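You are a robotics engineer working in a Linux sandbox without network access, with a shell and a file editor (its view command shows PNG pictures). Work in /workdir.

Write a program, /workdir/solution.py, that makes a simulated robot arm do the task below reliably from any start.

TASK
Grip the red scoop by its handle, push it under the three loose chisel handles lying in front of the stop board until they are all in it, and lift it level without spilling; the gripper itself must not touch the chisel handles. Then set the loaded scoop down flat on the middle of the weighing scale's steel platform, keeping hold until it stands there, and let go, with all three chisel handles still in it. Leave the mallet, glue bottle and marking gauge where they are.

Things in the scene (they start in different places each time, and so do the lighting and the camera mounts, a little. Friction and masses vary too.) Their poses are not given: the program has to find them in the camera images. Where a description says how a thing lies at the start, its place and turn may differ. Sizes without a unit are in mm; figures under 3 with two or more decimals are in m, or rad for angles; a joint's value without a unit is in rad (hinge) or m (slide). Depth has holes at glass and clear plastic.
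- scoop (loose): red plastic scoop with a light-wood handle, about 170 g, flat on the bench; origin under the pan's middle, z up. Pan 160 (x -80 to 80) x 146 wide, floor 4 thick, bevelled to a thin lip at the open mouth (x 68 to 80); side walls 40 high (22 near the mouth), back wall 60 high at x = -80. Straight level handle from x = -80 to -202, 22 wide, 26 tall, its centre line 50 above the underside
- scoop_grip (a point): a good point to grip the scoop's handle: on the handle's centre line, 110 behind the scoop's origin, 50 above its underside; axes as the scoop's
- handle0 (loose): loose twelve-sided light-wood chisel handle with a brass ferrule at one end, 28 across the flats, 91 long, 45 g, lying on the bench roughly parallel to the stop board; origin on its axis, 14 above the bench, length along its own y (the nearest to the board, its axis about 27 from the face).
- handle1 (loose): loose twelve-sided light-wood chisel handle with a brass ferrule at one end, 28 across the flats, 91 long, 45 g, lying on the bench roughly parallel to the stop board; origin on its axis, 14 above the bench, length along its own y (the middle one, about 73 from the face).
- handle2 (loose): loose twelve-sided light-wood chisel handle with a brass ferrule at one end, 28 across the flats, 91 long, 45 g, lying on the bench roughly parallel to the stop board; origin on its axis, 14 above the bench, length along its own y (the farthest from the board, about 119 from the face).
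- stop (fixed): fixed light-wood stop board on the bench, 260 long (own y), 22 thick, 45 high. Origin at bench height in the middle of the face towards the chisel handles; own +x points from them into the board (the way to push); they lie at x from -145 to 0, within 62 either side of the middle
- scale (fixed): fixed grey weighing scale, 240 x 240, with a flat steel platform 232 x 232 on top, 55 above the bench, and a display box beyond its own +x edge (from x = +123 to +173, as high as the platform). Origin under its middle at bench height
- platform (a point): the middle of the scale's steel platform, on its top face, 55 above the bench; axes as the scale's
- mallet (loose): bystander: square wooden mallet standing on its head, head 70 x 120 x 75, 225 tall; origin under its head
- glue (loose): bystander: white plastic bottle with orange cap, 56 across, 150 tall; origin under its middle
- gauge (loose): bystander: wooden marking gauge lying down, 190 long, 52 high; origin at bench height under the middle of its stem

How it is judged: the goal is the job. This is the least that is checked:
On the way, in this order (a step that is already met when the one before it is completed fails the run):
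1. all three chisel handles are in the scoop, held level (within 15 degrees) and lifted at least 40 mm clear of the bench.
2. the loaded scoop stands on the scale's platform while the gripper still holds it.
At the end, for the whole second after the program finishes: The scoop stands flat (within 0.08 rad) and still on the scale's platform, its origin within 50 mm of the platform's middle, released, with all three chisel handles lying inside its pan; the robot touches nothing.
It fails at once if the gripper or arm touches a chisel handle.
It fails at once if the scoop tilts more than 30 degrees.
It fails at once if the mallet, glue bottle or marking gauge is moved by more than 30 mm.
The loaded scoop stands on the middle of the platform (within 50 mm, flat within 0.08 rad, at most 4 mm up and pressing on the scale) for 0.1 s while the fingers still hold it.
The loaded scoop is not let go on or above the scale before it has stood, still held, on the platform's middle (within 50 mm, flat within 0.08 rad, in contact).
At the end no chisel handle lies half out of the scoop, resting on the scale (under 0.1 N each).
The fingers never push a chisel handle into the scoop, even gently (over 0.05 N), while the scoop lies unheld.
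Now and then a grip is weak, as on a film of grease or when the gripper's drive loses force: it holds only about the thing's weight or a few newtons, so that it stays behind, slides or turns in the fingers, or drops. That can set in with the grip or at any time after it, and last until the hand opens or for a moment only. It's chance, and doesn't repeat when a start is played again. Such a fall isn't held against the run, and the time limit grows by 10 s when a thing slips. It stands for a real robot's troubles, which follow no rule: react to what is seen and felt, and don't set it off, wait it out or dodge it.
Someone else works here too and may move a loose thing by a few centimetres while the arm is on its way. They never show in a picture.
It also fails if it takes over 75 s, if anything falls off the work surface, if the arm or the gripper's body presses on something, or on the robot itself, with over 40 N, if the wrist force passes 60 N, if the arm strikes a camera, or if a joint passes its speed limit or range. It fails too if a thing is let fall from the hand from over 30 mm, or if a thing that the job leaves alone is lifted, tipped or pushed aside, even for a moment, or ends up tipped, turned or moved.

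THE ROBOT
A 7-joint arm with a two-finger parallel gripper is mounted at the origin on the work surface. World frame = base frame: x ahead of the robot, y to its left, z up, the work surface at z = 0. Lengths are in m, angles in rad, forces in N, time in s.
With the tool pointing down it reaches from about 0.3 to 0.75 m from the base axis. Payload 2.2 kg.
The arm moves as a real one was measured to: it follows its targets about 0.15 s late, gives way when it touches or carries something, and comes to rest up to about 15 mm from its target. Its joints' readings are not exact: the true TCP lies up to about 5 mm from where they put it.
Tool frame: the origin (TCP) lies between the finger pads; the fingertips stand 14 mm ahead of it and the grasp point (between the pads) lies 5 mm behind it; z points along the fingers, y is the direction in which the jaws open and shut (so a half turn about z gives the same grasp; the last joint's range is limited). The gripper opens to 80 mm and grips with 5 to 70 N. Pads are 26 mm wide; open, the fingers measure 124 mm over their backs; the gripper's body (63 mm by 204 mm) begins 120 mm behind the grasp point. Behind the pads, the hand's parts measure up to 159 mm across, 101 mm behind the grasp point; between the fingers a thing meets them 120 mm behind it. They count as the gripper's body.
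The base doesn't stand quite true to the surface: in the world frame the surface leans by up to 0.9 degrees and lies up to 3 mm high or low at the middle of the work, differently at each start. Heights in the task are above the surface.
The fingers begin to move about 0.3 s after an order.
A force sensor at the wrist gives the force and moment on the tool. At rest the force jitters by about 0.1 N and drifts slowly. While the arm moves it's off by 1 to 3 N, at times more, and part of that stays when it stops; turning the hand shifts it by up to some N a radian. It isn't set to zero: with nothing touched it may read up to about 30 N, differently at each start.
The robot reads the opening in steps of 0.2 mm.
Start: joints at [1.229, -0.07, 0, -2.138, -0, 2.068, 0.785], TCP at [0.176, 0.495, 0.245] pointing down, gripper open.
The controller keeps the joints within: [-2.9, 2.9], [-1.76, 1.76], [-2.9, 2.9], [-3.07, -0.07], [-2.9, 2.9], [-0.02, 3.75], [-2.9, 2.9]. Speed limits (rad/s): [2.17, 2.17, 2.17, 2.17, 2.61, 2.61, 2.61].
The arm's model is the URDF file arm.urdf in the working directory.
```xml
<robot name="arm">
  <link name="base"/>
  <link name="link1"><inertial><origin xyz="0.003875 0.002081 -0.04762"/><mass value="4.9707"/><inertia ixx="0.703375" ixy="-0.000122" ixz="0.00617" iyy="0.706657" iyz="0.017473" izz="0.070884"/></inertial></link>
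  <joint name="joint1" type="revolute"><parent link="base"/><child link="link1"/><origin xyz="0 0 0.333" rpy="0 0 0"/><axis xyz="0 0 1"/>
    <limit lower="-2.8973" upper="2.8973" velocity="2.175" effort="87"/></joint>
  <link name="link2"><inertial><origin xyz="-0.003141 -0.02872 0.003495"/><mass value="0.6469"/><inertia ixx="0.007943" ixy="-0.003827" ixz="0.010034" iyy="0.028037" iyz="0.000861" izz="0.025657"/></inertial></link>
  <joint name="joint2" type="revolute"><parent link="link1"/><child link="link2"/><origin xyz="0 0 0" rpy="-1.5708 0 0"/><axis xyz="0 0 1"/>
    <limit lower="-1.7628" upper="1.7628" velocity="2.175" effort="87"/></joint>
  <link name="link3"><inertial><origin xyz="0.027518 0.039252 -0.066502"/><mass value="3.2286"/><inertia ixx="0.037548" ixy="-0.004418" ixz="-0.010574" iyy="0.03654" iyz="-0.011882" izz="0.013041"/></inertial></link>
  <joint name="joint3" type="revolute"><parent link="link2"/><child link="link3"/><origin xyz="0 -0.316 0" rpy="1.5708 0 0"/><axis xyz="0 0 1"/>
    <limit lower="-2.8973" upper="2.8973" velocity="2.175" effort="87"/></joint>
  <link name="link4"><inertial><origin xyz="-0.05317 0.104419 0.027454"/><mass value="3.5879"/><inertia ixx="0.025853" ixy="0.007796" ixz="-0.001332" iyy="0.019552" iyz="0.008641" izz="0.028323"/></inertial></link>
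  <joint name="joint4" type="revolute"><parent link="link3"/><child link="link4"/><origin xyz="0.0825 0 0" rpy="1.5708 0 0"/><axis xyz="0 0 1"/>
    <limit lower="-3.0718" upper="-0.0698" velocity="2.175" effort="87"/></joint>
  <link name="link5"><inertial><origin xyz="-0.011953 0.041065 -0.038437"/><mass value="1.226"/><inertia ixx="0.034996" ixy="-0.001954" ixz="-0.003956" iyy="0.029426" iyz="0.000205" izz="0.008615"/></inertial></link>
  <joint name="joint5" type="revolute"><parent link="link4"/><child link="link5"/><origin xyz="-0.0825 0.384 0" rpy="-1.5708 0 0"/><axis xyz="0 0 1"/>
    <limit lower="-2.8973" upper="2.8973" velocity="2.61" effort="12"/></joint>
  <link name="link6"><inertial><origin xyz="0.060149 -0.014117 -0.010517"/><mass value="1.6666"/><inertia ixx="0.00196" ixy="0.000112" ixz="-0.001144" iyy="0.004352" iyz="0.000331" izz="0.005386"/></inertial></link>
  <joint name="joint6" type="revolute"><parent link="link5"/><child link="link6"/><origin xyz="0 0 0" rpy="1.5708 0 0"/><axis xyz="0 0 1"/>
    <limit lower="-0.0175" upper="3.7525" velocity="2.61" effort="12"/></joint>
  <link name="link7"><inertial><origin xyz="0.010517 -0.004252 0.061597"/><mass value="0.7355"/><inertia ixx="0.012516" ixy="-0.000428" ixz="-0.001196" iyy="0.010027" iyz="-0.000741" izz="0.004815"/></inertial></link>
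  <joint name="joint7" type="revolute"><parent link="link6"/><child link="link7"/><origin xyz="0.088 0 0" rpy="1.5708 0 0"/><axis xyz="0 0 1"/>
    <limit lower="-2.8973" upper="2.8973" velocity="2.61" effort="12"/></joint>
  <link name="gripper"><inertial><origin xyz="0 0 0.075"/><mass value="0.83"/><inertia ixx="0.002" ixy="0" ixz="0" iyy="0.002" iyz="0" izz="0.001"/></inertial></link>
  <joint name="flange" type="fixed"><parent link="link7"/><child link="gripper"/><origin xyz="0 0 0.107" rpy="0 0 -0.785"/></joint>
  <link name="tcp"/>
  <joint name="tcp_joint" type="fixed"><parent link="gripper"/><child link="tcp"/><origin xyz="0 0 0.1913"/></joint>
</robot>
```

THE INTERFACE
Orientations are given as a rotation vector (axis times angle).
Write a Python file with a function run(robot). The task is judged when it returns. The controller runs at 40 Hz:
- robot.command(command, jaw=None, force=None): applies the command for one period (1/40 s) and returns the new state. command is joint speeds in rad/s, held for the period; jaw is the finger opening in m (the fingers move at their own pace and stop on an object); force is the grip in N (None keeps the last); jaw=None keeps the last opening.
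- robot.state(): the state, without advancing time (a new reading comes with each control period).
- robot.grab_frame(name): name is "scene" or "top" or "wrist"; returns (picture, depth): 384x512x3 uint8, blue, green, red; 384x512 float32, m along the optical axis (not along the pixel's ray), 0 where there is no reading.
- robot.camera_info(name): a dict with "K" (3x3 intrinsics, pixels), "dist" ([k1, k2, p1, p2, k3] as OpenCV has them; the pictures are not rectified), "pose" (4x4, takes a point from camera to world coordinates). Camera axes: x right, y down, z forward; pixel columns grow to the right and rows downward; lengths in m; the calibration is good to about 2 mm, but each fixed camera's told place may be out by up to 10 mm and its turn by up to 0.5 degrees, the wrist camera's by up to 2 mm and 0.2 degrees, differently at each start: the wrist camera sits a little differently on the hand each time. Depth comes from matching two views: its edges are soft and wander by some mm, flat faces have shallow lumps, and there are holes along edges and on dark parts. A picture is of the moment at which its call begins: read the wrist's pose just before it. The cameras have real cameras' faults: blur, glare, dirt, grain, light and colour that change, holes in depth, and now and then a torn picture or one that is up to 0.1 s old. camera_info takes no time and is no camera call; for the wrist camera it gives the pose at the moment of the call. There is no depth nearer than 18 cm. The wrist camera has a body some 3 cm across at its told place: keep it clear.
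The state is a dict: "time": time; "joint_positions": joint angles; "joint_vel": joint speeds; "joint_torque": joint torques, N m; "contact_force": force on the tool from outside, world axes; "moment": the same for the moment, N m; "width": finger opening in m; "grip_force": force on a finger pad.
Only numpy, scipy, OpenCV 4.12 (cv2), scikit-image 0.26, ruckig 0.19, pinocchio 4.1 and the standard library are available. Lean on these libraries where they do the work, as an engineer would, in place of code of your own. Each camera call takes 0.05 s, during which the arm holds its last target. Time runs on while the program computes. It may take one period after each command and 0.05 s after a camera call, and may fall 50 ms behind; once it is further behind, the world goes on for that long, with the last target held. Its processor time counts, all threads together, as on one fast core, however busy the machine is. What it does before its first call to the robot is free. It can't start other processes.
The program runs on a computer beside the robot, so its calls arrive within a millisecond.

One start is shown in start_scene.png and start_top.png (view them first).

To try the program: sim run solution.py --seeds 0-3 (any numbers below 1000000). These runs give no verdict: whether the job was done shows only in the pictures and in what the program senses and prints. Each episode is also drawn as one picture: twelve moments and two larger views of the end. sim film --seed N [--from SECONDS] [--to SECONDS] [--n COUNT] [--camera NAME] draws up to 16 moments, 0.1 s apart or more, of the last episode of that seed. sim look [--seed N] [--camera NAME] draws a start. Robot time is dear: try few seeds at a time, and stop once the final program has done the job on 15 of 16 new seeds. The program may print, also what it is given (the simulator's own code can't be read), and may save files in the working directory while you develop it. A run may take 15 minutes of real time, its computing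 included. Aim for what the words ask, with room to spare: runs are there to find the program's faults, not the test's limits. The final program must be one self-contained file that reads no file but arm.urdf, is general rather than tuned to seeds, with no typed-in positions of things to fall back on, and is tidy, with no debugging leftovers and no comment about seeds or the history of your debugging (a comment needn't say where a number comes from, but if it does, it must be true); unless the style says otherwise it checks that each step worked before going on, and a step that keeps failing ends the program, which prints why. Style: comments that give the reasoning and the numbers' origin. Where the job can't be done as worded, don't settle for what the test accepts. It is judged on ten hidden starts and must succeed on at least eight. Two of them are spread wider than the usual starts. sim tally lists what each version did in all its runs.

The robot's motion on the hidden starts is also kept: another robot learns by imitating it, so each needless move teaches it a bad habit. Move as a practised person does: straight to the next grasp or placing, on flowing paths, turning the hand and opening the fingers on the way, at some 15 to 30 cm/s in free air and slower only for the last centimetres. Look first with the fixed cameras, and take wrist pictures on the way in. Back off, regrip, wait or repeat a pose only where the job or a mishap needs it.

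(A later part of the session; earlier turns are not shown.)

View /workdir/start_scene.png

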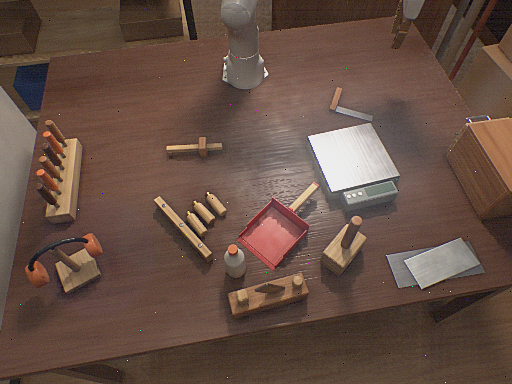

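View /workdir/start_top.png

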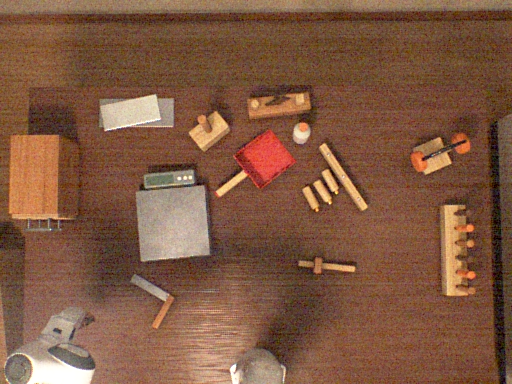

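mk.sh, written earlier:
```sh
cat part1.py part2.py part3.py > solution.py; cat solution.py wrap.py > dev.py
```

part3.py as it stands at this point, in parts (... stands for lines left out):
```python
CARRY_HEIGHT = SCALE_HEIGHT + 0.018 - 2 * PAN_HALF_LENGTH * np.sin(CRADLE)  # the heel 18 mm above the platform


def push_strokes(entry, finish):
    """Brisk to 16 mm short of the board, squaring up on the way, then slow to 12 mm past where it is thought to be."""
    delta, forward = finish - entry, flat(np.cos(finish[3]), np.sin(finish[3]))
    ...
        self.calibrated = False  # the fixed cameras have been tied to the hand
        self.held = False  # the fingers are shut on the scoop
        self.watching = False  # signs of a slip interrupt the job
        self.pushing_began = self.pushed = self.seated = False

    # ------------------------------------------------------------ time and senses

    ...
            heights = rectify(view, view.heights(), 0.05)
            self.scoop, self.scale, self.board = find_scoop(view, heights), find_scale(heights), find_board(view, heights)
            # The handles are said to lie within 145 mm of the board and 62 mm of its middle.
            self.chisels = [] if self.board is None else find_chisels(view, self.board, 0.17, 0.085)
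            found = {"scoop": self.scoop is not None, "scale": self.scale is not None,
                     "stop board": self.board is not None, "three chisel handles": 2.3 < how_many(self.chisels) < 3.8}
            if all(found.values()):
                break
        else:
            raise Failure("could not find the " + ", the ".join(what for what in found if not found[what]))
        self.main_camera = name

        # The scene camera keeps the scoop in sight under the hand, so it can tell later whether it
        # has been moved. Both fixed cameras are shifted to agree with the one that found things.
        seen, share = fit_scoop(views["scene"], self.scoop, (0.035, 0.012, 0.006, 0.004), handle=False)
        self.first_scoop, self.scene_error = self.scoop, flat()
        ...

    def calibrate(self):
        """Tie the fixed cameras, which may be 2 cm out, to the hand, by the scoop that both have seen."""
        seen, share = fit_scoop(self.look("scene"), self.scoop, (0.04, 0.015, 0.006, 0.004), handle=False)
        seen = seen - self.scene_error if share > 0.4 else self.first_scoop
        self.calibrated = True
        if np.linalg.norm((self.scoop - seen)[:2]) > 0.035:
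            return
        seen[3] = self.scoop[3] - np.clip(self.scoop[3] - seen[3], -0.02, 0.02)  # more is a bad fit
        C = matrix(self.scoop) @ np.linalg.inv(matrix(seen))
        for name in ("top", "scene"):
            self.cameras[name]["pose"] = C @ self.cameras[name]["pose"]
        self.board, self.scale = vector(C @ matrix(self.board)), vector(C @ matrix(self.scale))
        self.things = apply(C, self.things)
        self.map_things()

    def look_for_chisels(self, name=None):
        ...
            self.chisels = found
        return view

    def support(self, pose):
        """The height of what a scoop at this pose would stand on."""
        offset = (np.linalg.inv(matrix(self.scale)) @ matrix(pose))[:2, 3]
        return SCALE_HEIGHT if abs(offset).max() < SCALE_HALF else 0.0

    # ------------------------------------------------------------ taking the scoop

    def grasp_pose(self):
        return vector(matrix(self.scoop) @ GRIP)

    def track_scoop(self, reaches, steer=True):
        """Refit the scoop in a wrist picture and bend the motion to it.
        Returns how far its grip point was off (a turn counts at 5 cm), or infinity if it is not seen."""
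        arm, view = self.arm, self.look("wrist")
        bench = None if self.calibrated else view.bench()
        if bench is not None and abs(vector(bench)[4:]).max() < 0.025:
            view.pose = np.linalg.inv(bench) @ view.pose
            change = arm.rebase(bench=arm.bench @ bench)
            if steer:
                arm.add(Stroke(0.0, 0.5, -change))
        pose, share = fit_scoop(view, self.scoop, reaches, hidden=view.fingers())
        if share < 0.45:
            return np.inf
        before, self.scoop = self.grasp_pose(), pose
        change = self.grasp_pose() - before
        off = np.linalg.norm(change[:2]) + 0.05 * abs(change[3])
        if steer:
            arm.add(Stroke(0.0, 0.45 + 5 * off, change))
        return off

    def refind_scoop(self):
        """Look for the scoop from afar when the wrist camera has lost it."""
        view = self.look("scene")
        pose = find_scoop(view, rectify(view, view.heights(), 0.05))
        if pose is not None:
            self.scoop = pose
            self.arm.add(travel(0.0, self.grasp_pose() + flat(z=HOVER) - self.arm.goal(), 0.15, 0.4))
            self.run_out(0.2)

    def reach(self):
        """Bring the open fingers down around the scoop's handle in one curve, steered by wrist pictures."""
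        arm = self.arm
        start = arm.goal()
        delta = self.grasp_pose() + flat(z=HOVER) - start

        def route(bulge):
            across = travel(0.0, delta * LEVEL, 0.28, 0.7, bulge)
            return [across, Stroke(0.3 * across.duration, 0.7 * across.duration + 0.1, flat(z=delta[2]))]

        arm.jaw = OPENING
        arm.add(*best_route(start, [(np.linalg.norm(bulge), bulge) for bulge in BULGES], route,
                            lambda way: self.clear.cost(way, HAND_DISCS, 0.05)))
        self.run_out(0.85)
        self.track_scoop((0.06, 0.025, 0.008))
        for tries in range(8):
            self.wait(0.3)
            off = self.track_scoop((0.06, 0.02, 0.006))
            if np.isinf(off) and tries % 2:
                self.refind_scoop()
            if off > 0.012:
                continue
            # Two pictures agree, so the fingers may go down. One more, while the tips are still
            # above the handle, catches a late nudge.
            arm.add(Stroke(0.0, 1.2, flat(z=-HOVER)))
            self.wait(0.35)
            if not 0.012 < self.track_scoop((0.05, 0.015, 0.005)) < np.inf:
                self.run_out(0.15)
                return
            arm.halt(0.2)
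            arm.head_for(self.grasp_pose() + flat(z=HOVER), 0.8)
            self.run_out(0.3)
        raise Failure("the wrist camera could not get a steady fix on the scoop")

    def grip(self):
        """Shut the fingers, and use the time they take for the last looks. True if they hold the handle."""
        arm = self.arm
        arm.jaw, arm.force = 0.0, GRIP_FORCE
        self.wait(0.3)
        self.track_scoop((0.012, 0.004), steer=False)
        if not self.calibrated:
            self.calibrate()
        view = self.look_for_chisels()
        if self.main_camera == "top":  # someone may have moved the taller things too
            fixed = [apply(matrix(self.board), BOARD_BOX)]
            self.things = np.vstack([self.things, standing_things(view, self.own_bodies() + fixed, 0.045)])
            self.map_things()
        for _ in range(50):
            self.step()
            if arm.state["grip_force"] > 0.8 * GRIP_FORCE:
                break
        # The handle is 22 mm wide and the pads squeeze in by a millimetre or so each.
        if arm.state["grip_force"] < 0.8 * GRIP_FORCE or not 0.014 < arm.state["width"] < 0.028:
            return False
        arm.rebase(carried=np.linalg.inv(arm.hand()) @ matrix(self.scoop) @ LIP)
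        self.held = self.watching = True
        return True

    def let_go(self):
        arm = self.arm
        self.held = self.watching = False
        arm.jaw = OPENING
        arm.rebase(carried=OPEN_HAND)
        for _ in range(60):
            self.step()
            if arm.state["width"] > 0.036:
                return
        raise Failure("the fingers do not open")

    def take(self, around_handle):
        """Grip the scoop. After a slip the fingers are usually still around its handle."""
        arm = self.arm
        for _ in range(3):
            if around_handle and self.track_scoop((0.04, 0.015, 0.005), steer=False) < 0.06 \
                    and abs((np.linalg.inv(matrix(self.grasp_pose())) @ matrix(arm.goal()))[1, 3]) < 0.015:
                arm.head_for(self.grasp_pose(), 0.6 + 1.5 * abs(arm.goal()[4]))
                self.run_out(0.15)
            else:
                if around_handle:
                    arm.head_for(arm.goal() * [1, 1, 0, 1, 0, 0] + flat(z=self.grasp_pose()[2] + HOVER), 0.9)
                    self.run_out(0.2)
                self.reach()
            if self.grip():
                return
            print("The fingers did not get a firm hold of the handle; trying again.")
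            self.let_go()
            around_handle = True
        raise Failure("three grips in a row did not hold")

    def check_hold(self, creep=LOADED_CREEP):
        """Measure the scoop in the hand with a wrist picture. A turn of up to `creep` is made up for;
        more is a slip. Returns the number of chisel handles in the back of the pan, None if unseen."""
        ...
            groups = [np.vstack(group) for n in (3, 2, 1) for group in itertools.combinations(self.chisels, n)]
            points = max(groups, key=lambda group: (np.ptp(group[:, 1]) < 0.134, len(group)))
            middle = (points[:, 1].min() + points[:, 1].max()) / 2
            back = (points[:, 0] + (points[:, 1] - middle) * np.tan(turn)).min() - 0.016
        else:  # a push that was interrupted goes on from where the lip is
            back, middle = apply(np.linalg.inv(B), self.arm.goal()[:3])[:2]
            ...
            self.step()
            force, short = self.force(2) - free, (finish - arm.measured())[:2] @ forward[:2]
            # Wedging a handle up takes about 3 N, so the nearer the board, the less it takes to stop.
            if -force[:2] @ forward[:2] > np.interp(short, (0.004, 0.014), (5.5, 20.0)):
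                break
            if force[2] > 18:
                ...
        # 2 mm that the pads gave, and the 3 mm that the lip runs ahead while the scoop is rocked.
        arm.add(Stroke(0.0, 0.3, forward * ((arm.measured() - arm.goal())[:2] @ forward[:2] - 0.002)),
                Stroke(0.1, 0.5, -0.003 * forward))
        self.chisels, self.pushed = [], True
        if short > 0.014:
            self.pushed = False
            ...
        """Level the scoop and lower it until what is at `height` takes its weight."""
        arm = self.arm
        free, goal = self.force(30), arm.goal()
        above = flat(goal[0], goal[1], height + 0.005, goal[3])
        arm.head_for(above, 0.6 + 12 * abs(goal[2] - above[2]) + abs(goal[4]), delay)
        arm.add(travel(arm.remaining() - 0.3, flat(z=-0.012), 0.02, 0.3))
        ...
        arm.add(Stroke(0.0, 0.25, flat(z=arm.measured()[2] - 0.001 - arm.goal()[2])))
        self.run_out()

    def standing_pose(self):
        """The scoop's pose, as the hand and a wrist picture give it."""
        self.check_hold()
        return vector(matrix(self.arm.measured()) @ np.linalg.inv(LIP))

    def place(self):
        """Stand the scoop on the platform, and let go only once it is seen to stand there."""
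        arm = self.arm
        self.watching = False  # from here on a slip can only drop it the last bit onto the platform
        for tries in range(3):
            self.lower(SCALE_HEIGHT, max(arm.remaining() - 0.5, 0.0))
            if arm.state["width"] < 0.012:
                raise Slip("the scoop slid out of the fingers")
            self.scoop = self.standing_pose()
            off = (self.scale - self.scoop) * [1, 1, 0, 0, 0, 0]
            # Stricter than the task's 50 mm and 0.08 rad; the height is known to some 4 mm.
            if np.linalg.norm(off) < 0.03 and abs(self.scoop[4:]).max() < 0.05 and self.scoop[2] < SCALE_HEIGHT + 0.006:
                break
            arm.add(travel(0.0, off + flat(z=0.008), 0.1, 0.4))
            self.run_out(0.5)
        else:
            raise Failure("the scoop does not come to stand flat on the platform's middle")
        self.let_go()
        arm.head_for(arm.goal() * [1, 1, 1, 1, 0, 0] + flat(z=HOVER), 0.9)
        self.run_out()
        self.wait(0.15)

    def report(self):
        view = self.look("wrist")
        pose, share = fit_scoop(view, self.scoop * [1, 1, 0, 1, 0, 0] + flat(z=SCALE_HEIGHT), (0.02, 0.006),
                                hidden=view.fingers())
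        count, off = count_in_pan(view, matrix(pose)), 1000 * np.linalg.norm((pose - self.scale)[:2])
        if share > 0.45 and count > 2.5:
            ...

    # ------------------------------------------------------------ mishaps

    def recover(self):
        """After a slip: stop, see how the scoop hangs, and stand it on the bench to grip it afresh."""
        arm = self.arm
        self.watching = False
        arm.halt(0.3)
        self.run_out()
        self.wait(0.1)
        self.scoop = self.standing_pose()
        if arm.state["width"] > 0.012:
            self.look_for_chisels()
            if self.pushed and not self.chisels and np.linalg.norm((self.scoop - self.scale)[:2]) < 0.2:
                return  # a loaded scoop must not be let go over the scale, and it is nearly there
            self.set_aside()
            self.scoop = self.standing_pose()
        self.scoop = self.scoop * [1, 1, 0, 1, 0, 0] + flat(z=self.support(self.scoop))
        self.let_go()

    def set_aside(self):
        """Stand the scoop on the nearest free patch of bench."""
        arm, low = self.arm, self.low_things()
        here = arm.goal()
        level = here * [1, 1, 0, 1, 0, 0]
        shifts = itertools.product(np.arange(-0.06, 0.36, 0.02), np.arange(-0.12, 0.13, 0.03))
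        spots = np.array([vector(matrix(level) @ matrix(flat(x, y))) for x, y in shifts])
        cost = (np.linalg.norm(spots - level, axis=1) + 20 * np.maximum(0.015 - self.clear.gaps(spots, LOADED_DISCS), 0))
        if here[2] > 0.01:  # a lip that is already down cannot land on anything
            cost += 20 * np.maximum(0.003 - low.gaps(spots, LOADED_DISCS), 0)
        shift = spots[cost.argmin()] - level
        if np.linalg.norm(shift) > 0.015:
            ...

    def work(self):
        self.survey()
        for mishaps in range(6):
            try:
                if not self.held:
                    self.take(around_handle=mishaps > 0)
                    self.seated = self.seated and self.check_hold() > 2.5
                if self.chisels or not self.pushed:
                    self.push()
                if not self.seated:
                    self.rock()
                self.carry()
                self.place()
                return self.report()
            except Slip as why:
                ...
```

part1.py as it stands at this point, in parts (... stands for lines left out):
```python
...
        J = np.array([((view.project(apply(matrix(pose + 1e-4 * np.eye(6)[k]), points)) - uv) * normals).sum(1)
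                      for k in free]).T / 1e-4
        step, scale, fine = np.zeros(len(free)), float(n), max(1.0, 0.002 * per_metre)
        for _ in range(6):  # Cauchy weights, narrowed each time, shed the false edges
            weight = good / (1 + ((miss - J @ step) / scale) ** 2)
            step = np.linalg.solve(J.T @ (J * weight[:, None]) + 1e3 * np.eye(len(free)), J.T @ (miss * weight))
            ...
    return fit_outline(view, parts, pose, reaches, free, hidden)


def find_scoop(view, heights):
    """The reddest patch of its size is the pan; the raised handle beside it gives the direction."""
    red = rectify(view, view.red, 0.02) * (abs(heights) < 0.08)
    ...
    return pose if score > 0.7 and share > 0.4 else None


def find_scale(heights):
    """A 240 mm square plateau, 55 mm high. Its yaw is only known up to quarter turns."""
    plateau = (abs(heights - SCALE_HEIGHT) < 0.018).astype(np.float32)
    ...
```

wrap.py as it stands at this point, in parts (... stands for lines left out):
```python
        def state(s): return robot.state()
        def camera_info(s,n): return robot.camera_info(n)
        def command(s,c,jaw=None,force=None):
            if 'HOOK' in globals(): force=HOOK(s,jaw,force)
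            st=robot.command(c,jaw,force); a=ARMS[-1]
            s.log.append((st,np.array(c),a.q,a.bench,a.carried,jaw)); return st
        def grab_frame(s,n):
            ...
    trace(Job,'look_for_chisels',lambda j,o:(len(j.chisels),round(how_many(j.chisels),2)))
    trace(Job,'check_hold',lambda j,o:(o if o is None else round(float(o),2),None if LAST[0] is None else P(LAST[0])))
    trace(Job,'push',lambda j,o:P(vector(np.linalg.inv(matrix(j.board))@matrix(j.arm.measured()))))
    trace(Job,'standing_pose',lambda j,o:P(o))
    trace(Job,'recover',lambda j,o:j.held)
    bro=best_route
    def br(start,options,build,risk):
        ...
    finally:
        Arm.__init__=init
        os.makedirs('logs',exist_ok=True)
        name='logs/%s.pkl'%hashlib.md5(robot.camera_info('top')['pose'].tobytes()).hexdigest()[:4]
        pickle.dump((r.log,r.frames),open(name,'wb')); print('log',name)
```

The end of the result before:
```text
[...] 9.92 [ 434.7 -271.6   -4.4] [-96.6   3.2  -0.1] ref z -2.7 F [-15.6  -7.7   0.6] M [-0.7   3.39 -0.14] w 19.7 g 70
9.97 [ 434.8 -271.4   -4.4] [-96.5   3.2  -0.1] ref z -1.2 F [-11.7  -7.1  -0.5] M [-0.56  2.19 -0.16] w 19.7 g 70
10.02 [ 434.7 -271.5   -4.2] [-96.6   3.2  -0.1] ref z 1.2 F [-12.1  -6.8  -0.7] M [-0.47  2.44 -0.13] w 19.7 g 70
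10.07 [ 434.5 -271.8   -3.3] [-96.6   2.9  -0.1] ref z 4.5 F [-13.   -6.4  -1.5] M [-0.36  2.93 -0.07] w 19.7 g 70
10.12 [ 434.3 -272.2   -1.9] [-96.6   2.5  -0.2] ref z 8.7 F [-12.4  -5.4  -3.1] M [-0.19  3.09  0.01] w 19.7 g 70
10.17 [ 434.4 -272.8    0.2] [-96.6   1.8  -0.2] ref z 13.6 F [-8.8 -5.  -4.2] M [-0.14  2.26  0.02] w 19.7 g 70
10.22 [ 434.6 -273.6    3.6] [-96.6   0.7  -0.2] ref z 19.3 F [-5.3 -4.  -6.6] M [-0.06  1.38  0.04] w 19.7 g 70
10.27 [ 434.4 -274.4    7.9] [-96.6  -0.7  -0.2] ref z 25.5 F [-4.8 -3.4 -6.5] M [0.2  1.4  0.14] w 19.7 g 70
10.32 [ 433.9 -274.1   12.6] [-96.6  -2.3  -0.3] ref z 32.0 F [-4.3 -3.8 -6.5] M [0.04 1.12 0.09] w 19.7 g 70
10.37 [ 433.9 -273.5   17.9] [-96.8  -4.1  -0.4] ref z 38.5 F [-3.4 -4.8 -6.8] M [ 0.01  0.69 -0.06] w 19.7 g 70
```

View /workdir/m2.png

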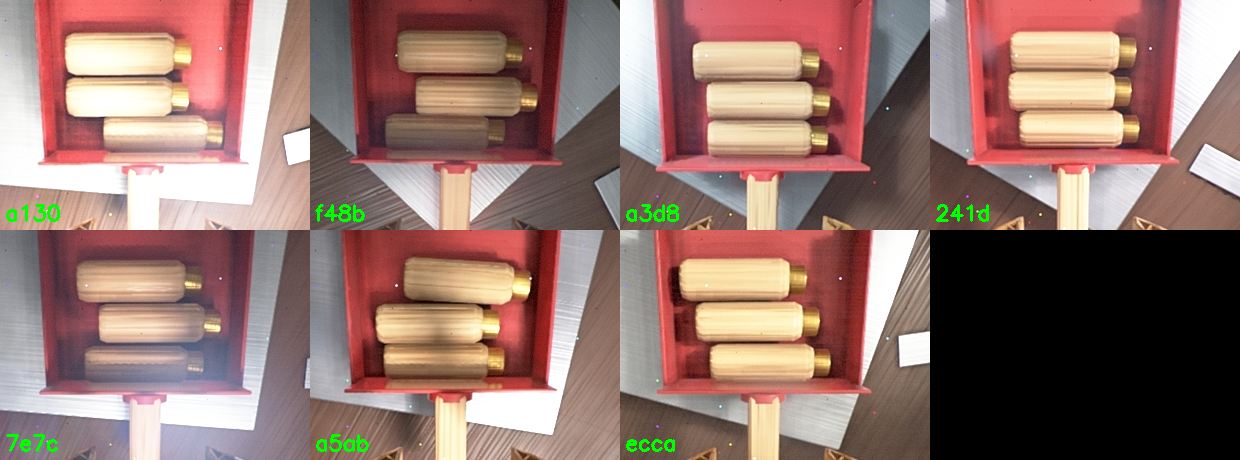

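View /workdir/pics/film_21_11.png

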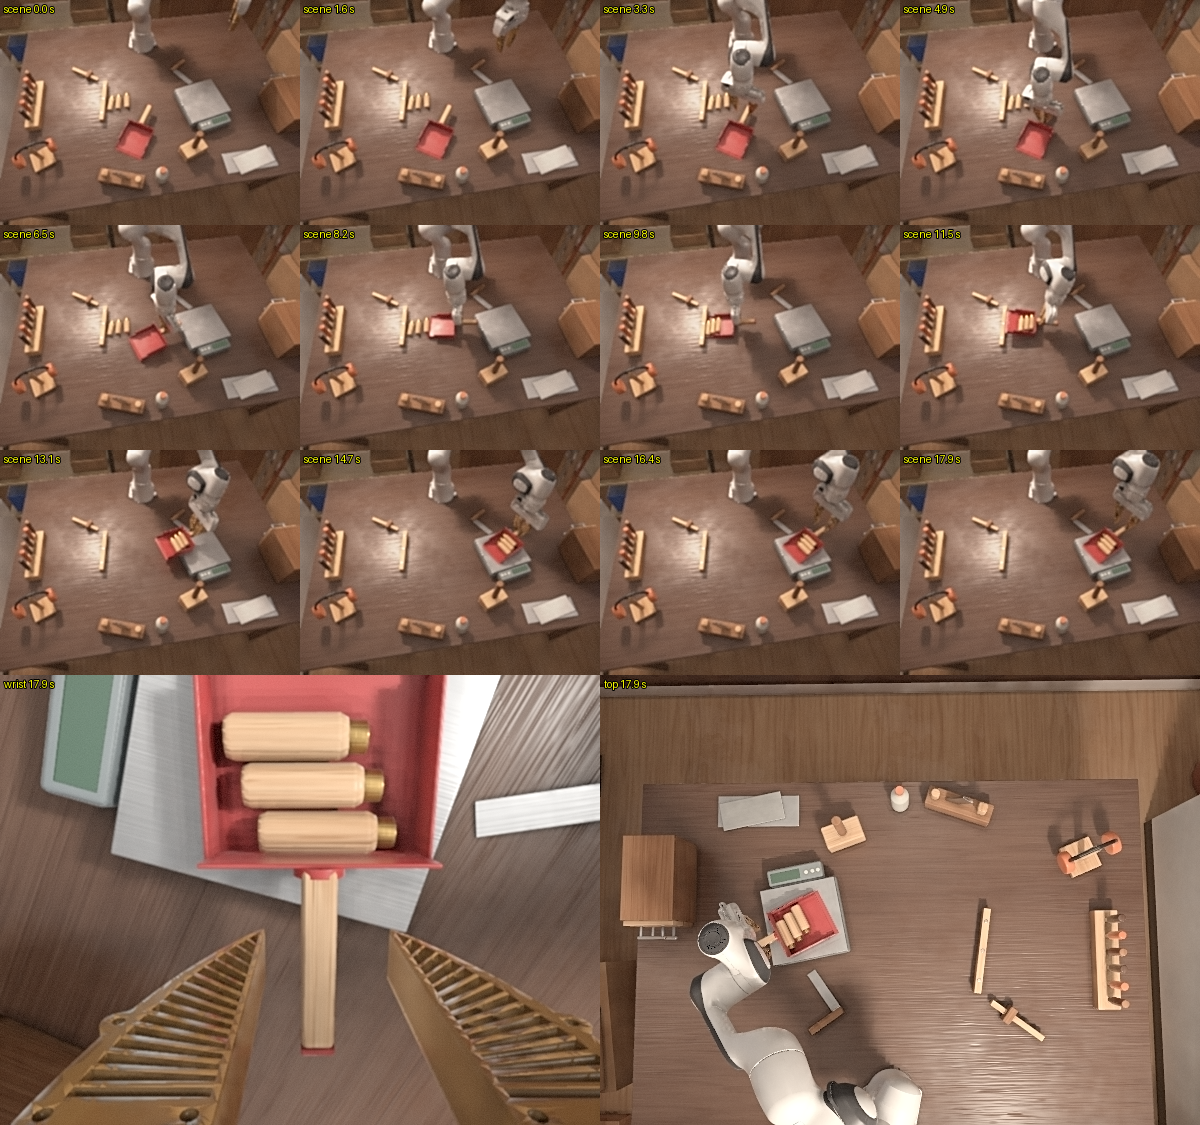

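```bash
cd /workdir; python3 - <<'E'
s=open('part3.py').read()
def rep(a,b):
    global s
    assert s.count(a)==1,(s.count(a),a)
    s=s.replace(a,b)
def sec(a,b,new):
    global s
    i=s.index(a);j=s.index(b,i);s=s[:i]+new+s[j:]
rep('''        self.pushing_began = self.pushed = self.seated = False
''','''        self.dropped = False  # the scoop has fallen, so it may not lie flat
        self.pushing_began = False  # chisel handles may have left their places
        self.pushed = False  # the lip has been pushed up to the board
        self.seated = False  # the chisel handles have been rocked to the back of the pan
        self.slipped_over_scale = False
''')
rep("np.clip(self.scoop[3] - seen[3], -0.02, 0.02)","np.clip(self.scoop[3] - seen[3], -0.03, 0.03)")
sec("    def support(self","    def grasp_pose",'''    def support(self, pose):
        """The height of what a scoop at this pose would stand on."""
        offset = (np.linalg.inv(matrix(self.scale)) @ matrix(pose))[:2, 3]
        return SCALE_HEIGHT if abs(offset).max() < SCALE_HALF + 0.02 else 0.0

    def stood(self, pose):
        return flat(pose[0], pose[1], self.support(pose), pose[3])

    def stands(self, pose):
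        """Flat on the bench or the platform, within what a wrist picture can tell."""
        return abs(pose[2] - self.support(pose)) < 0.006 and abs(pose[4:]).max() < 0.045

    # ------------------------------------------------------------ taking the scoop

''')
rep('''        pose, share = fit_scoop(view, self.scoop, reaches, hidden=view.fingers())
        if share < 0.45:
            return np.inf
        before, self.scoop = self.grasp_pose(), pose
        change = self.grasp_pose() - before
        off = np.linalg.norm(change[:2]) + 0.05 * abs(change[3])
''','''        pose, share = fit_scoop(view, self.scoop, reaches, hidden=view.fingers())
        if self.dropped:  # it may have come to rest leaning on the scale or on a chisel handle
            pose, share = fit_scoop(view, pose, (0.02, 0.01, 0.005), (0, 1, 2, 3, 4), view.fingers())
            pose = self.stood(pose) if self.stands(pose) else pose
        if share < 0.45:
            return np.inf
        before, self.scoop = self.grasp_pose(), pose
        change = self.grasp_pose() - before
        off = np.linalg.norm(change[:3]) + 0.05 * abs(change[3:]).max()
''')
sec("    def refind_scoop","    def let_go",'''    def refind_scoop(self):
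        """Look for the scoop from afar. It is the only red thing, so it is taken wherever it is."""
        for name in ("scene", "top"):
            view = self.look(name)
            pose = find_scoop(view, rectify(view, view.heights(), 0.05), self.support)
            if pose is not None:
                self.scoop = pose
                return

    def reach(self):
        """Bring the open fingers down around the scoop's handle in one curve, steered by wrist pictures."""
        arm = self.arm
        start = arm.goal()
        delta = self.grasp_pose() + flat(z=HOVER) - start

        def route(bulge):
            if delta[2] > 0.01:  # after a mishap the fingers may first have to come clear of things
                return [Stroke(0.0, 0.8, flat(z=delta[2])), travel(0.4, delta * LEVEL, 0.28, 0.7, bulge)]
            across = travel(0.0, delta * LEVEL, 0.28, 0.7, bulge)
            return [across, Stroke(0.3 * across.duration, 0.7 * across.duration + 0.1, flat(z=delta[2]))]

        arm.jaw = OPENING
        arm.add(*best_route(start, [(np.linalg.norm(bulge), bulge) for bulge in BULGES], route,
                            lambda way: self.clear.cost(way, HAND_DISCS, 0.05)))
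        self.run_out(0.85)
        self.track_scoop((0.06, 0.025, 0.008))
        for tries in range(8):
            self.wait(0.3)
            off = self.track_scoop((0.06, 0.02, 0.006))
            if np.isinf(off) and tries % 2:
                self.refind_scoop()
                arm.add(travel(0.0, self.grasp_pose() + flat(z=HOVER) - arm.goal(), 0.15, 0.4))
                self.run_out(0.2)
            # Once two pictures agree, the fingers may go down.
            if off < 0.012 and self.descend():
                return
        raise Failure("the fingers could not be brought around the scoop's handle")

    def descend(self):
        """The last centimetres. False if the fingertips landed on something and have been raised again."""
        arm = self.arm
        arm.head_for(self.grasp_pose(), 1.2)
        self.wait(0.35)
        # The tips are still above the handle here, so a late nudge only has to delay them a little.
        if 0.012 < self.track_scoop((0.05, 0.015, 0.005)) < np.inf:
            arm.halt(0.15)
            arm.add(Stroke(0.0, 0.65, (self.grasp_pose() - arm.goal()) * LEVEL))
            arm.head_for(self.grasp_pose(), 1.0, delay=0.25)
        free = self.force(12)
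        while arm.remaining() > 0.15:
            self.step()
            if (self.force(2) - free)[2] > 9:
                arm.halt(0.05)
                if arm.measured()[2] < self.grasp_pose()[2] + 0.012:  # deep enough to hold
                    arm.head_for(arm.goal() * LEVEL + flat(z=arm.measured()[2] + 0.002), 0.3)
                    return True
                arm.head_for(self.grasp_pose() + flat(z=HOVER), 0.8)
                self.run_out(0.3)
                return False
        return True

    def grip(self):
        """Shut the fingers and measure the scoop in them. True if they hold its handle."""
        arm = self.arm
        arm.jaw, arm.force = 0.0, GRIP_FORCE
        # The time that the fingers take serves to see whether someone has moved anything.
        self.wait(0.3)
        view = self.look_for_chisels()
        if self.main_camera == "top":
            known = self.own_bodies() + [apply(matrix(self.board), BOARD_BOX), apply(matrix(self.scoop), NUDGED_SCOOP)]
            self.things = np.vstack([self.things, standing_things(view, known, 0.045)])
        for _ in range(40):
            self.step()
            if arm.state["grip_force"] > 0.8 * GRIP_FORCE:
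                break
        # The handle is 22 mm wide and the pads squeeze in by a millimetre or so each.
        if arm.state["grip_force"] < 0.8 * GRIP_FORCE or not 0.014 < arm.state["width"] < 0.028:
            return False
        arm.rebase(carried=np.linalg.inv(arm.hand()) @ matrix(self.scoop) @ LIP)
        count = self.check_hold()
        if count is None:
            return False
        self.scoop = self.held_pose()
        if not self.calibrated:
            self.calibrate()
        self.map_things()
        self.held = self.watching = True
        self.dropped, self.seated = False, self.seated and count > 2.5
        return True

    def held_pose(self):
        return vector(matrix(self.arm.measured()) @ np.linalg.inv(LIP))

''')
sec("    def take(self","    def check_hold",'''    def around_handle(self):
        """Whether the open fingers are still on either side of the scoop's handle, as after a slip."""
        hand = (np.linalg.inv(matrix(self.grasp_pose())) @ matrix(self.arm.goal()))[:3, 3]
        return abs(hand[0]) < 0.09 and abs(hand[1]) < 0.012 and hand[2] < 0.035

    def take(self):
        arm = self.arm
        for _ in range(3):
            if self.around_handle() and self.track_scoop((0.04, 0.015, 0.005), steer=False) < 0.05 and self.around_handle():
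                change = self.grasp_pose() - arm.goal()
                arm.add(Stroke(0.0, 0.45 + 8 * np.linalg.norm(change[:3]) + abs(change[4]), change))
                self.run_out(0.3)
            else:
                self.reach()
            if self.grip():
                return
            print("The fingers did not get a firm hold of the handle; trying again.")
            self.let_go()
        raise Failure("three grips in a row did not hold")

''')
rep('''        self.things = apply(C, self.things)
        self.map_things()
''','''        self.things = apply(C, self.things)
''')
rep('''        seen, share = fit_scoop(self.look("scene"), self.scoop,''','''        self.scoop = self.stood(self.scoop)
        seen, share = fit_scoop(self.look("scene"), self.scoop,''')
rep(".min() - 0.016",".min() - 0.018")
sec("        self.chisels, self.pushed = [], True","    def rock",'''        self.chisels = []
        # The board's place is known to within a centimetre; a handle that jams stops the lip 2 cm short.
        if short > 0.017:
            self.check_hold()
            arm.add(Stroke(0.0, 0.8, -0.04 * forward))
            self.run_out()
            self.look_for_chisels()
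            raise Missed(f"the push jammed {1000 * short:.0f} mm short of the board")
        self.pushed = True

''')
rep("np.interp(short, (0.004, 0.014), (5.5, 20.0))","np.interp(short, (0.005, 0.022), (5.5, 20.0))")
rep("above = flat(goal[0], goal[1], height + 0.005, goal[3])","above = flat(goal[0], goal[1], min(goal[2], height + 0.005), goal[3])")
sec("    def standing_pose","    def report",'''    def place(self):
        """Stand the scoop on the platform, and let go only once it is seen to stand there."""
        arm = self.arm
        self.watching = False  # from here on a slip can only drop it the last bit onto the platform
        for _ in range(2):
            self.lower(SCALE_HEIGHT, max(arm.remaining() - 0.5, 0.0))
            if arm.state["width"] < 0.012 or self.check_hold() is None:
                raise Slip("the scoop slid out of the fingers")
            self.scoop = self.held_pose()
            if np.linalg.norm((self.scale - self.scoop)[:2]) > 0.035:  # the task allows 50 mm
                raise Slip("the scoop did not follow the hand to the platform's middle")
            if self.stands(self.scoop):
                break
        else:
            raise Failure("the scoop does not come to stand flat on the platform")
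        self.let_go()
        arm.head_for(arm.goal() * [1, 1, 1, 1, 0, 0] + flat(z=HOVER), 0.9)
        self.run_out()
        self.wait(0.15)

''')
rep("fit_scoop(view, self.scoop * [1, 1, 0, 1, 0, 0] + flat(z=SCALE_HEIGHT), (0.02, 0.006),\n                                hidden=view.fingers())","fit_scoop(view, self.stood(self.scoop), (0.02, 0.006), hidden=view.fingers())")
sec("    def recover","    def set_aside",'''    def recover(self):
        """After a slip: stop, see where the scoop is, stand it down if it still hangs, and open the hand."""
        arm = self.arm
        self.watching = False
        arm.halt(0.3)
        self.run_out()
        self.wait(0.1)
        seen = arm.state["width"] > 0.012 and self.check_hold() is not None
        self.scoop = self.held_pose()
        if arm.state["width"] > 0.012:
            self.look_for_chisels()
            over_scale = np.linalg.norm((self.scoop - self.scale)[:2]) < 0.2
            if seen and over_scale and self.seated and not self.chisels and not self.slipped_over_scale:
                # A loaded scoop is not to be let go over the scale, so it gets one chance to go on.
                self.slipped_over_scale = True
                return
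            if not (seen and self.stands(self.scoop)):
                self.set_aside()
                seen = arm.state["width"] > 0.012 and self.check_hold() is not None
                self.scoop = self.held_pose()
        self.dropped = not (seen and self.stands(self.scoop))
        self.scoop = self.stood(self.scoop)
        self.let_go()
        if not seen:
            self.refind_scoop()

''')
rep('''                    self.take(around_handle=mishaps > 0)
                    self.seated = self.seated and self.check_hold() > 2.5
''','''                    self.take()
''')
rep("for mishaps in range(6):","for _ in range(6):")
rep('''                self.carry()
                self.place()''','''                if np.linalg.norm((self.held_pose() - self.scale)[:2]) > 0.025:
                    self.carry()
                self.place()''')
rep("def push_strokes(","""# All the room that the scoop may take up if it was nudged after the last picture.
NUDGED_SCOOP = box((-0.23, 0.11), (-0.10, 0.10), (0.0, 0.063))


def push_strokes(""")
s=s.replace("platform\n\n\n# All the room","platform\n# All the room")
open('part3.py','w').write(s)
s=open('part1.py').read()
sec("def find_scoop","def find_scale",'''def find_scoop(view, heights, support=lambda pose: 0.0):
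    """The reddest patch of its size is the pan; the raised handle beside it gives the direction.
    `support` gives the height of what it would stand on."""
    red = rectify(view, view.red, 0.02) * (abs(heights) < 0.13)
    usual, most = np.median(red), cv2.blur(red, (21, 21)).max()
    red = np.clip((red - usual) / max(most - usual, 0.1), 0, 1)
    score, pose = search_near_peak(
        [(red, [(-0.08, 0.08, -0.073, 0.073, 1.0)]),
         (np.where(heights < 0.13, np.clip(heights / 0.05, 0, 3), 0),
          [(-0.20, -0.09, -0.01, 0.01, 0.5), (-0.20, -0.10, -0.05, 0.05, -0.5)])],
        31, 48, np.radians(np.arange(0, 360, 12)))
    pose, share = fit_scoop(view, pose + flat(z=support(pose)), (0.03, 0.012, 0.006))
    return pose if score > 0.5 and share > 0.4 else None


''')
open('part1.py','w').write(s)
s=open('wrap.py').read()
s=s.replace("    trace(Job,'standing_pose',lambda j,o:P(o))\n","    trace(Job,'lower',lambda j,o:P(j.held_pose()))\n    trace(Job,'refind_scoop',lambda j,o:P(j.scoop))\n    trace(Job,'take',lambda j,o:P(j.scoop))\n")
s=s.replace("""            if 'HOOK' in globals(): force=HOOK(s,jaw,force)
            st=robot.command(c,jaw,force); a=ARMS[-1]""","""            if 'HOOK' in globals(): jaw,force=HOOK(robot,ARMS[-1],jaw,force)
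            st=robot.command(c,jaw,force); a=ARMS[-1]""")
s=s.replace("hashlib.md5(robot.camera_info('top')['pose'].tobytes()).hexdigest()[:4]","(hashlib.md5(robot.camera_info('top')['pose'].tobytes()).hexdigest()[:4]+globals().get('TAG',''))")
open('wrap.py','w').write(s)
E
sh mk.sh; OMP_NUM_THREADS=1 python3 t3.py | cut -c1-70
cat > fault.py <<'E'
import sys
# dev only: emulate a weak grip (mode weak: 5 N until the hand opens; drop: fingers let go for a moment)
mode,cond,tag=sys.argv[1:4]
open('devf.py','w').write(open('dev.py').read()+f'''
TAG={tag!r}; _S={{}}
def HOOK(robot,arm,jaw,force):
    t=robot.state()['time']; p=arm.measured()
    if p[4]<-0.25: _S['rocked']=1
    rocked=_S.get('rocked')
    if 't' not in _S and jaw==0 and robot.state()['grip_force']>50 and ({cond}): _S['t']=t; print('FAULT at %.2f'%t,p)
    if 't' in _S and not _S.get('over'):
        if jaw: _S['over']=1
        elif {mode!r}=='weak': force=5.
        elif {mode!r}=='blip' and t<_S['t']+.25: force=5.
        elif {mode!r}=='drop' and t<_S['t']+.3: jaw=.026
    return jaw,force
''')
E
python3 fault.py drop "rocked and p[1]>-0.27" d1; sim run devf.py --seeds 10-10; python3 fault.py weak "rocked and p[1]>-0.27" w1; sim run devf.py --seeds 8-8
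```

```text
0 top 3 2.98 [-0.132 -0.057  0.057] turn [0. 8.] 0.033 0.004 0.25 3 2.
1 top 3 3.03 [-0.134 -0.057  0.053] turn [0. 3.] 0.018 0.006 0.19 3 3.
2 top 3 2.83 [-0.134 -0.041  0.053] turn [0. 3.] 0.028 0.005 0.17 3 2.
3 top 3 2.82 [-0.136 -0.053  0.047] turn [0. 3.] 0.045 0.001 0.17 3 2.
4 top 3 2.74 [-0.132 -0.043  0.055] turn [15.  3.] 0.026 0.017 0.17 3 
5 top 3 3.01 [-0.136 -0.045  0.061] turn [0. 3.] 0.031 0.018 0.17 3 3.
6 top 3 2.82 [-0.136 -0.051  0.057] turn [0. 3.] 0.071 0.017 0.17 3 2.
7 top 3 2.93 [-0.136 -0.045  0.057] turn [5. 3.] 0.02 -0.005 0.30 3 2.
8 top 3 2.69 [-0.13  -0.053  0.043] turn [0. 3.] 0.043 0.013 0.17 3 2.
9 top 3 3.18 [-0.14  -0.045  0.057] turn [0. 3.] 0.014 0.004 0.21 3 3.
10 top 3 3.05 [-0.136 -0.053  0.057] turn [0. 3.] 0.033 0.002 0.17 3 3
11 top 3 3.04 [-0.134 -0.049  0.057] turn [-5.  8.] 0.017 0.005 0.17 3
seed 10: ran (24.9 s, 0.17 s of it while the program computed)
  peaks (forces smoothed over 0.04 s; joint_speed as a share of its limit): {'wrist_N': 14.38, 'joint_speed': 0.39}
  printed:
    0.00-0.22 survey ('top', array([562.6,   6.4, -16.1]), array([ 591.4, -306.7,  -93.3]), array([552.1, 344.8]), 3.09)
    2.07-2.14 track_scoop 9.5
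    2.42-2.49 track_scoop 3.9
    2.82-2.89 track_scoop 0.8
    3.84-3.89 look_for_chisels (3, 3.07)
    4.32-4.37 check_hold (0.3, array([ 1.4,  0.4, -0.1, -0.8, -0. , -0. ]))
    4.37-4.42 calibrate [ 599.3 -311.4  -92.3]
    0.22-4.42 take [565.6   1.6   0.  -15.5   0.    0. ]
    4.42-4.47 entry_angles [0. 3.]
    5.12-5.20 check_hold (0.28, array([-0.3,  0. , -0.2,  0. ,  0.2, -0. ]))
    6.10-6.17 look_for_chisels (3, 3.11)
    6.35-6.42 check_hold (0.32, array([ 0.5,  0.5, -0. ,  1.3, -0. , -0. ]))
    4.42-9.15 push [ 0.6  1.5 -4.6  0.1  3.4 -0.1]
    9.95-10.03 check_hold (0.99, array([-0.9,  0.3, -0.3, -0.3,  0.1,  0.1]))
    FAULT at 11.35 [ 0.6    -0.2695  0.0824 -1.5681 -0.097  -0.002 ]
    11.62-11.70 check_hold (3.33, array([-1.4, -0.3, -3.6, -0.1,  1. ,  0. ]))
    Slip: the grip went weak or empty.
    12.12-12.22 check_hold (None, None)
    12.22-12.28 look_for_chisels (0, 0.0)
    12.28-14.35 lower [579.4 -30.5  -7.3 -80.3  -0.2  -0.5]
    15.05-15.10 refind_scoop [ 582.4  -79.9    0.  -100.     0.     0. ]
    11.72-15.10 recover False
    15.65-15.72 track_scoop 12.1
    16.00-16.07 track_scoop 1.4
    16.40-16.48 track_scoop 2.3
    17.40-17.45 look_for_chisels (0, 0.0)
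    17.88-17.93 check_hold (3.5, array([ 2. ,  0.8,  0.5, -0.7, -1. ,  0. ]))
    15.10-17.93 take [ 587.1  -84.9    0.5 -102.3   -1.     0. ]
    19.12-19.20 check_hold (3.45, array([-0.3,  0.1, -0.6,  0.2,  0.7,  0. ]))
    19.98-20.05 check_hold (3.56, array([ 0.7,  0.3, -0.1,  0.4, -0.3,  0. ]))
    20.05-21.93 lower [550.5 339.1  54.3 -59.3  -0.3   0.1]
    21.93-21.98 check_hold (3.58, array([ 0.5, -0.2,  0.8, -0.3, -0.9,  0. ]))
    Done: the scoop stands 1 mm from the platform's middle with three chisel handles in it.
    log logs/a5abd1.pkl
seed 10 drawn, picture: /workdir/pics/film_22_10.png
1 run
seed 8: ran (27.07 s, 0.34 s of it while the program computed)
  peaks (forces smoothed over 0.04 s; joint_speed as a share of its limit): {'wrist_N': 8.97, 'joint_speed': 0.57}; upsets: ['scoop was moved 16 mm at 2.6 s']
  printed:
    0.00-0.28 survey ('top', array([533.6, -51.1, -27.8]), array([ 448.4, -310.8,  -90.6]), array([512.3, 287.3]), 2.7)
    2.17-2.25 track_scoop 8.7
    2.52-2.60 track_scoop 4.4
    2.92-3.00 track_scoop 16.5
    4.38-4.42 look_for_chisels (3, 2.7)
    4.85-4.90 check_hold (0.23, array([ 1. ,  0.5, -0.3, -0.2, -0. , -0. ]))
    4.90-4.95 calibrate [ 459.2 -304.1  -89.3]
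    0.28-4.95 take [547.1 -29.4   0.  -26.7   0.    0. ]
    4.95-4.95 entry_angles [0. 3.]
       route risk 0.024 bulge 0.00 top 0.020
    5.60-5.67 check_hold (0.23, array([-0.1, -0.2, -0.2, -0. ,  0.2, -0.1]))
    6.33-6.40 look_for_chisels (3, 2.74)
    6.58-6.65 check_hold (0.23, array([ 0.3, -0.2,  0.1,  0.1, -0.1,  0.1]))
    4.95-9.30 push [ 0.  -4.1 -4.2 -0.   3.3 -0. ]
    10.10-10.18 check_hold (1.06, array([-0.8, -0. , -2.3,  0. ,  0.5,  0. ]))
    FAULT at 11.47 [ 0.4608 -0.2677  0.0809 -1.514  -0.1021 -0.0032]
    Slip: the grip went weak or empty.
    11.90-11.95 check_hold (0.61, array([-35. ,  -0.6, -51.4,  -0.3,  25.4,   0. ]))
    11.95-12.00 look_for_chisels (1, 2.05)
    12.00-13.20 lower [471.5 -75.5  -5.2 -73.3   0.1  -3.9]
    13.20-13.25 check_hold (0.0, array([ 11.4,   2.3,  10.1,  -1. , -11.4,   0. ]))
    11.50-13.78 recover False
    13.78-13.82 track_scoop 30.7
    14.70-14.75 look_for_chisels (1, 2.59)
    15.20-15.25 check_hold (0.0, array([-15.2,   1.2,   0.2,   0.3,  11.6,  -0.2]))
    13.78-15.25 take [475.4 -79.2  -0.3 -73.9   0.   -0.2]
    15.25-15.30 entry_angles [0. 3.]
    15.85-15.93 look_for_chisels (1, 2.6)
    16.10-16.18 check_hold (0.0, array([-0.6, -0.1, -1.4, -0.1,  0.6, -0.1]))
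    15.25-18.38 push [-0.  18.7 -4.2 -0.1  3.4 -0. ]
    19.20-19.27 check_hold (0.83, array([-0.7, -0.1, -3.2,  0. ,  1. ,  0. ]))
    20.90-20.98 check_hold (3.1, array([-4.3,  0.1, -9.5,  0.1,  5. ,  0. ]))
    22.15-22.23 check_hold (3.06, array([-0. ,  0.1,  0.8,  0.3, -0.9,  0. ]))
    22.23-23.95 lower [509.9 296.4  54.5 -52.   -0.    0.1]
    23.95-24.00 check_hold (3.18, array([ 0.4, -0.5, -0. , -0.4, -0.1,  0. ]))
    Done: the scoop stands 0 mm from the platform's middle with three chisel handles in it.
    log logs/241dw1.pkl
seed 8 drawn, picture: /workdir/pics/film_23_8.png
1 run
```

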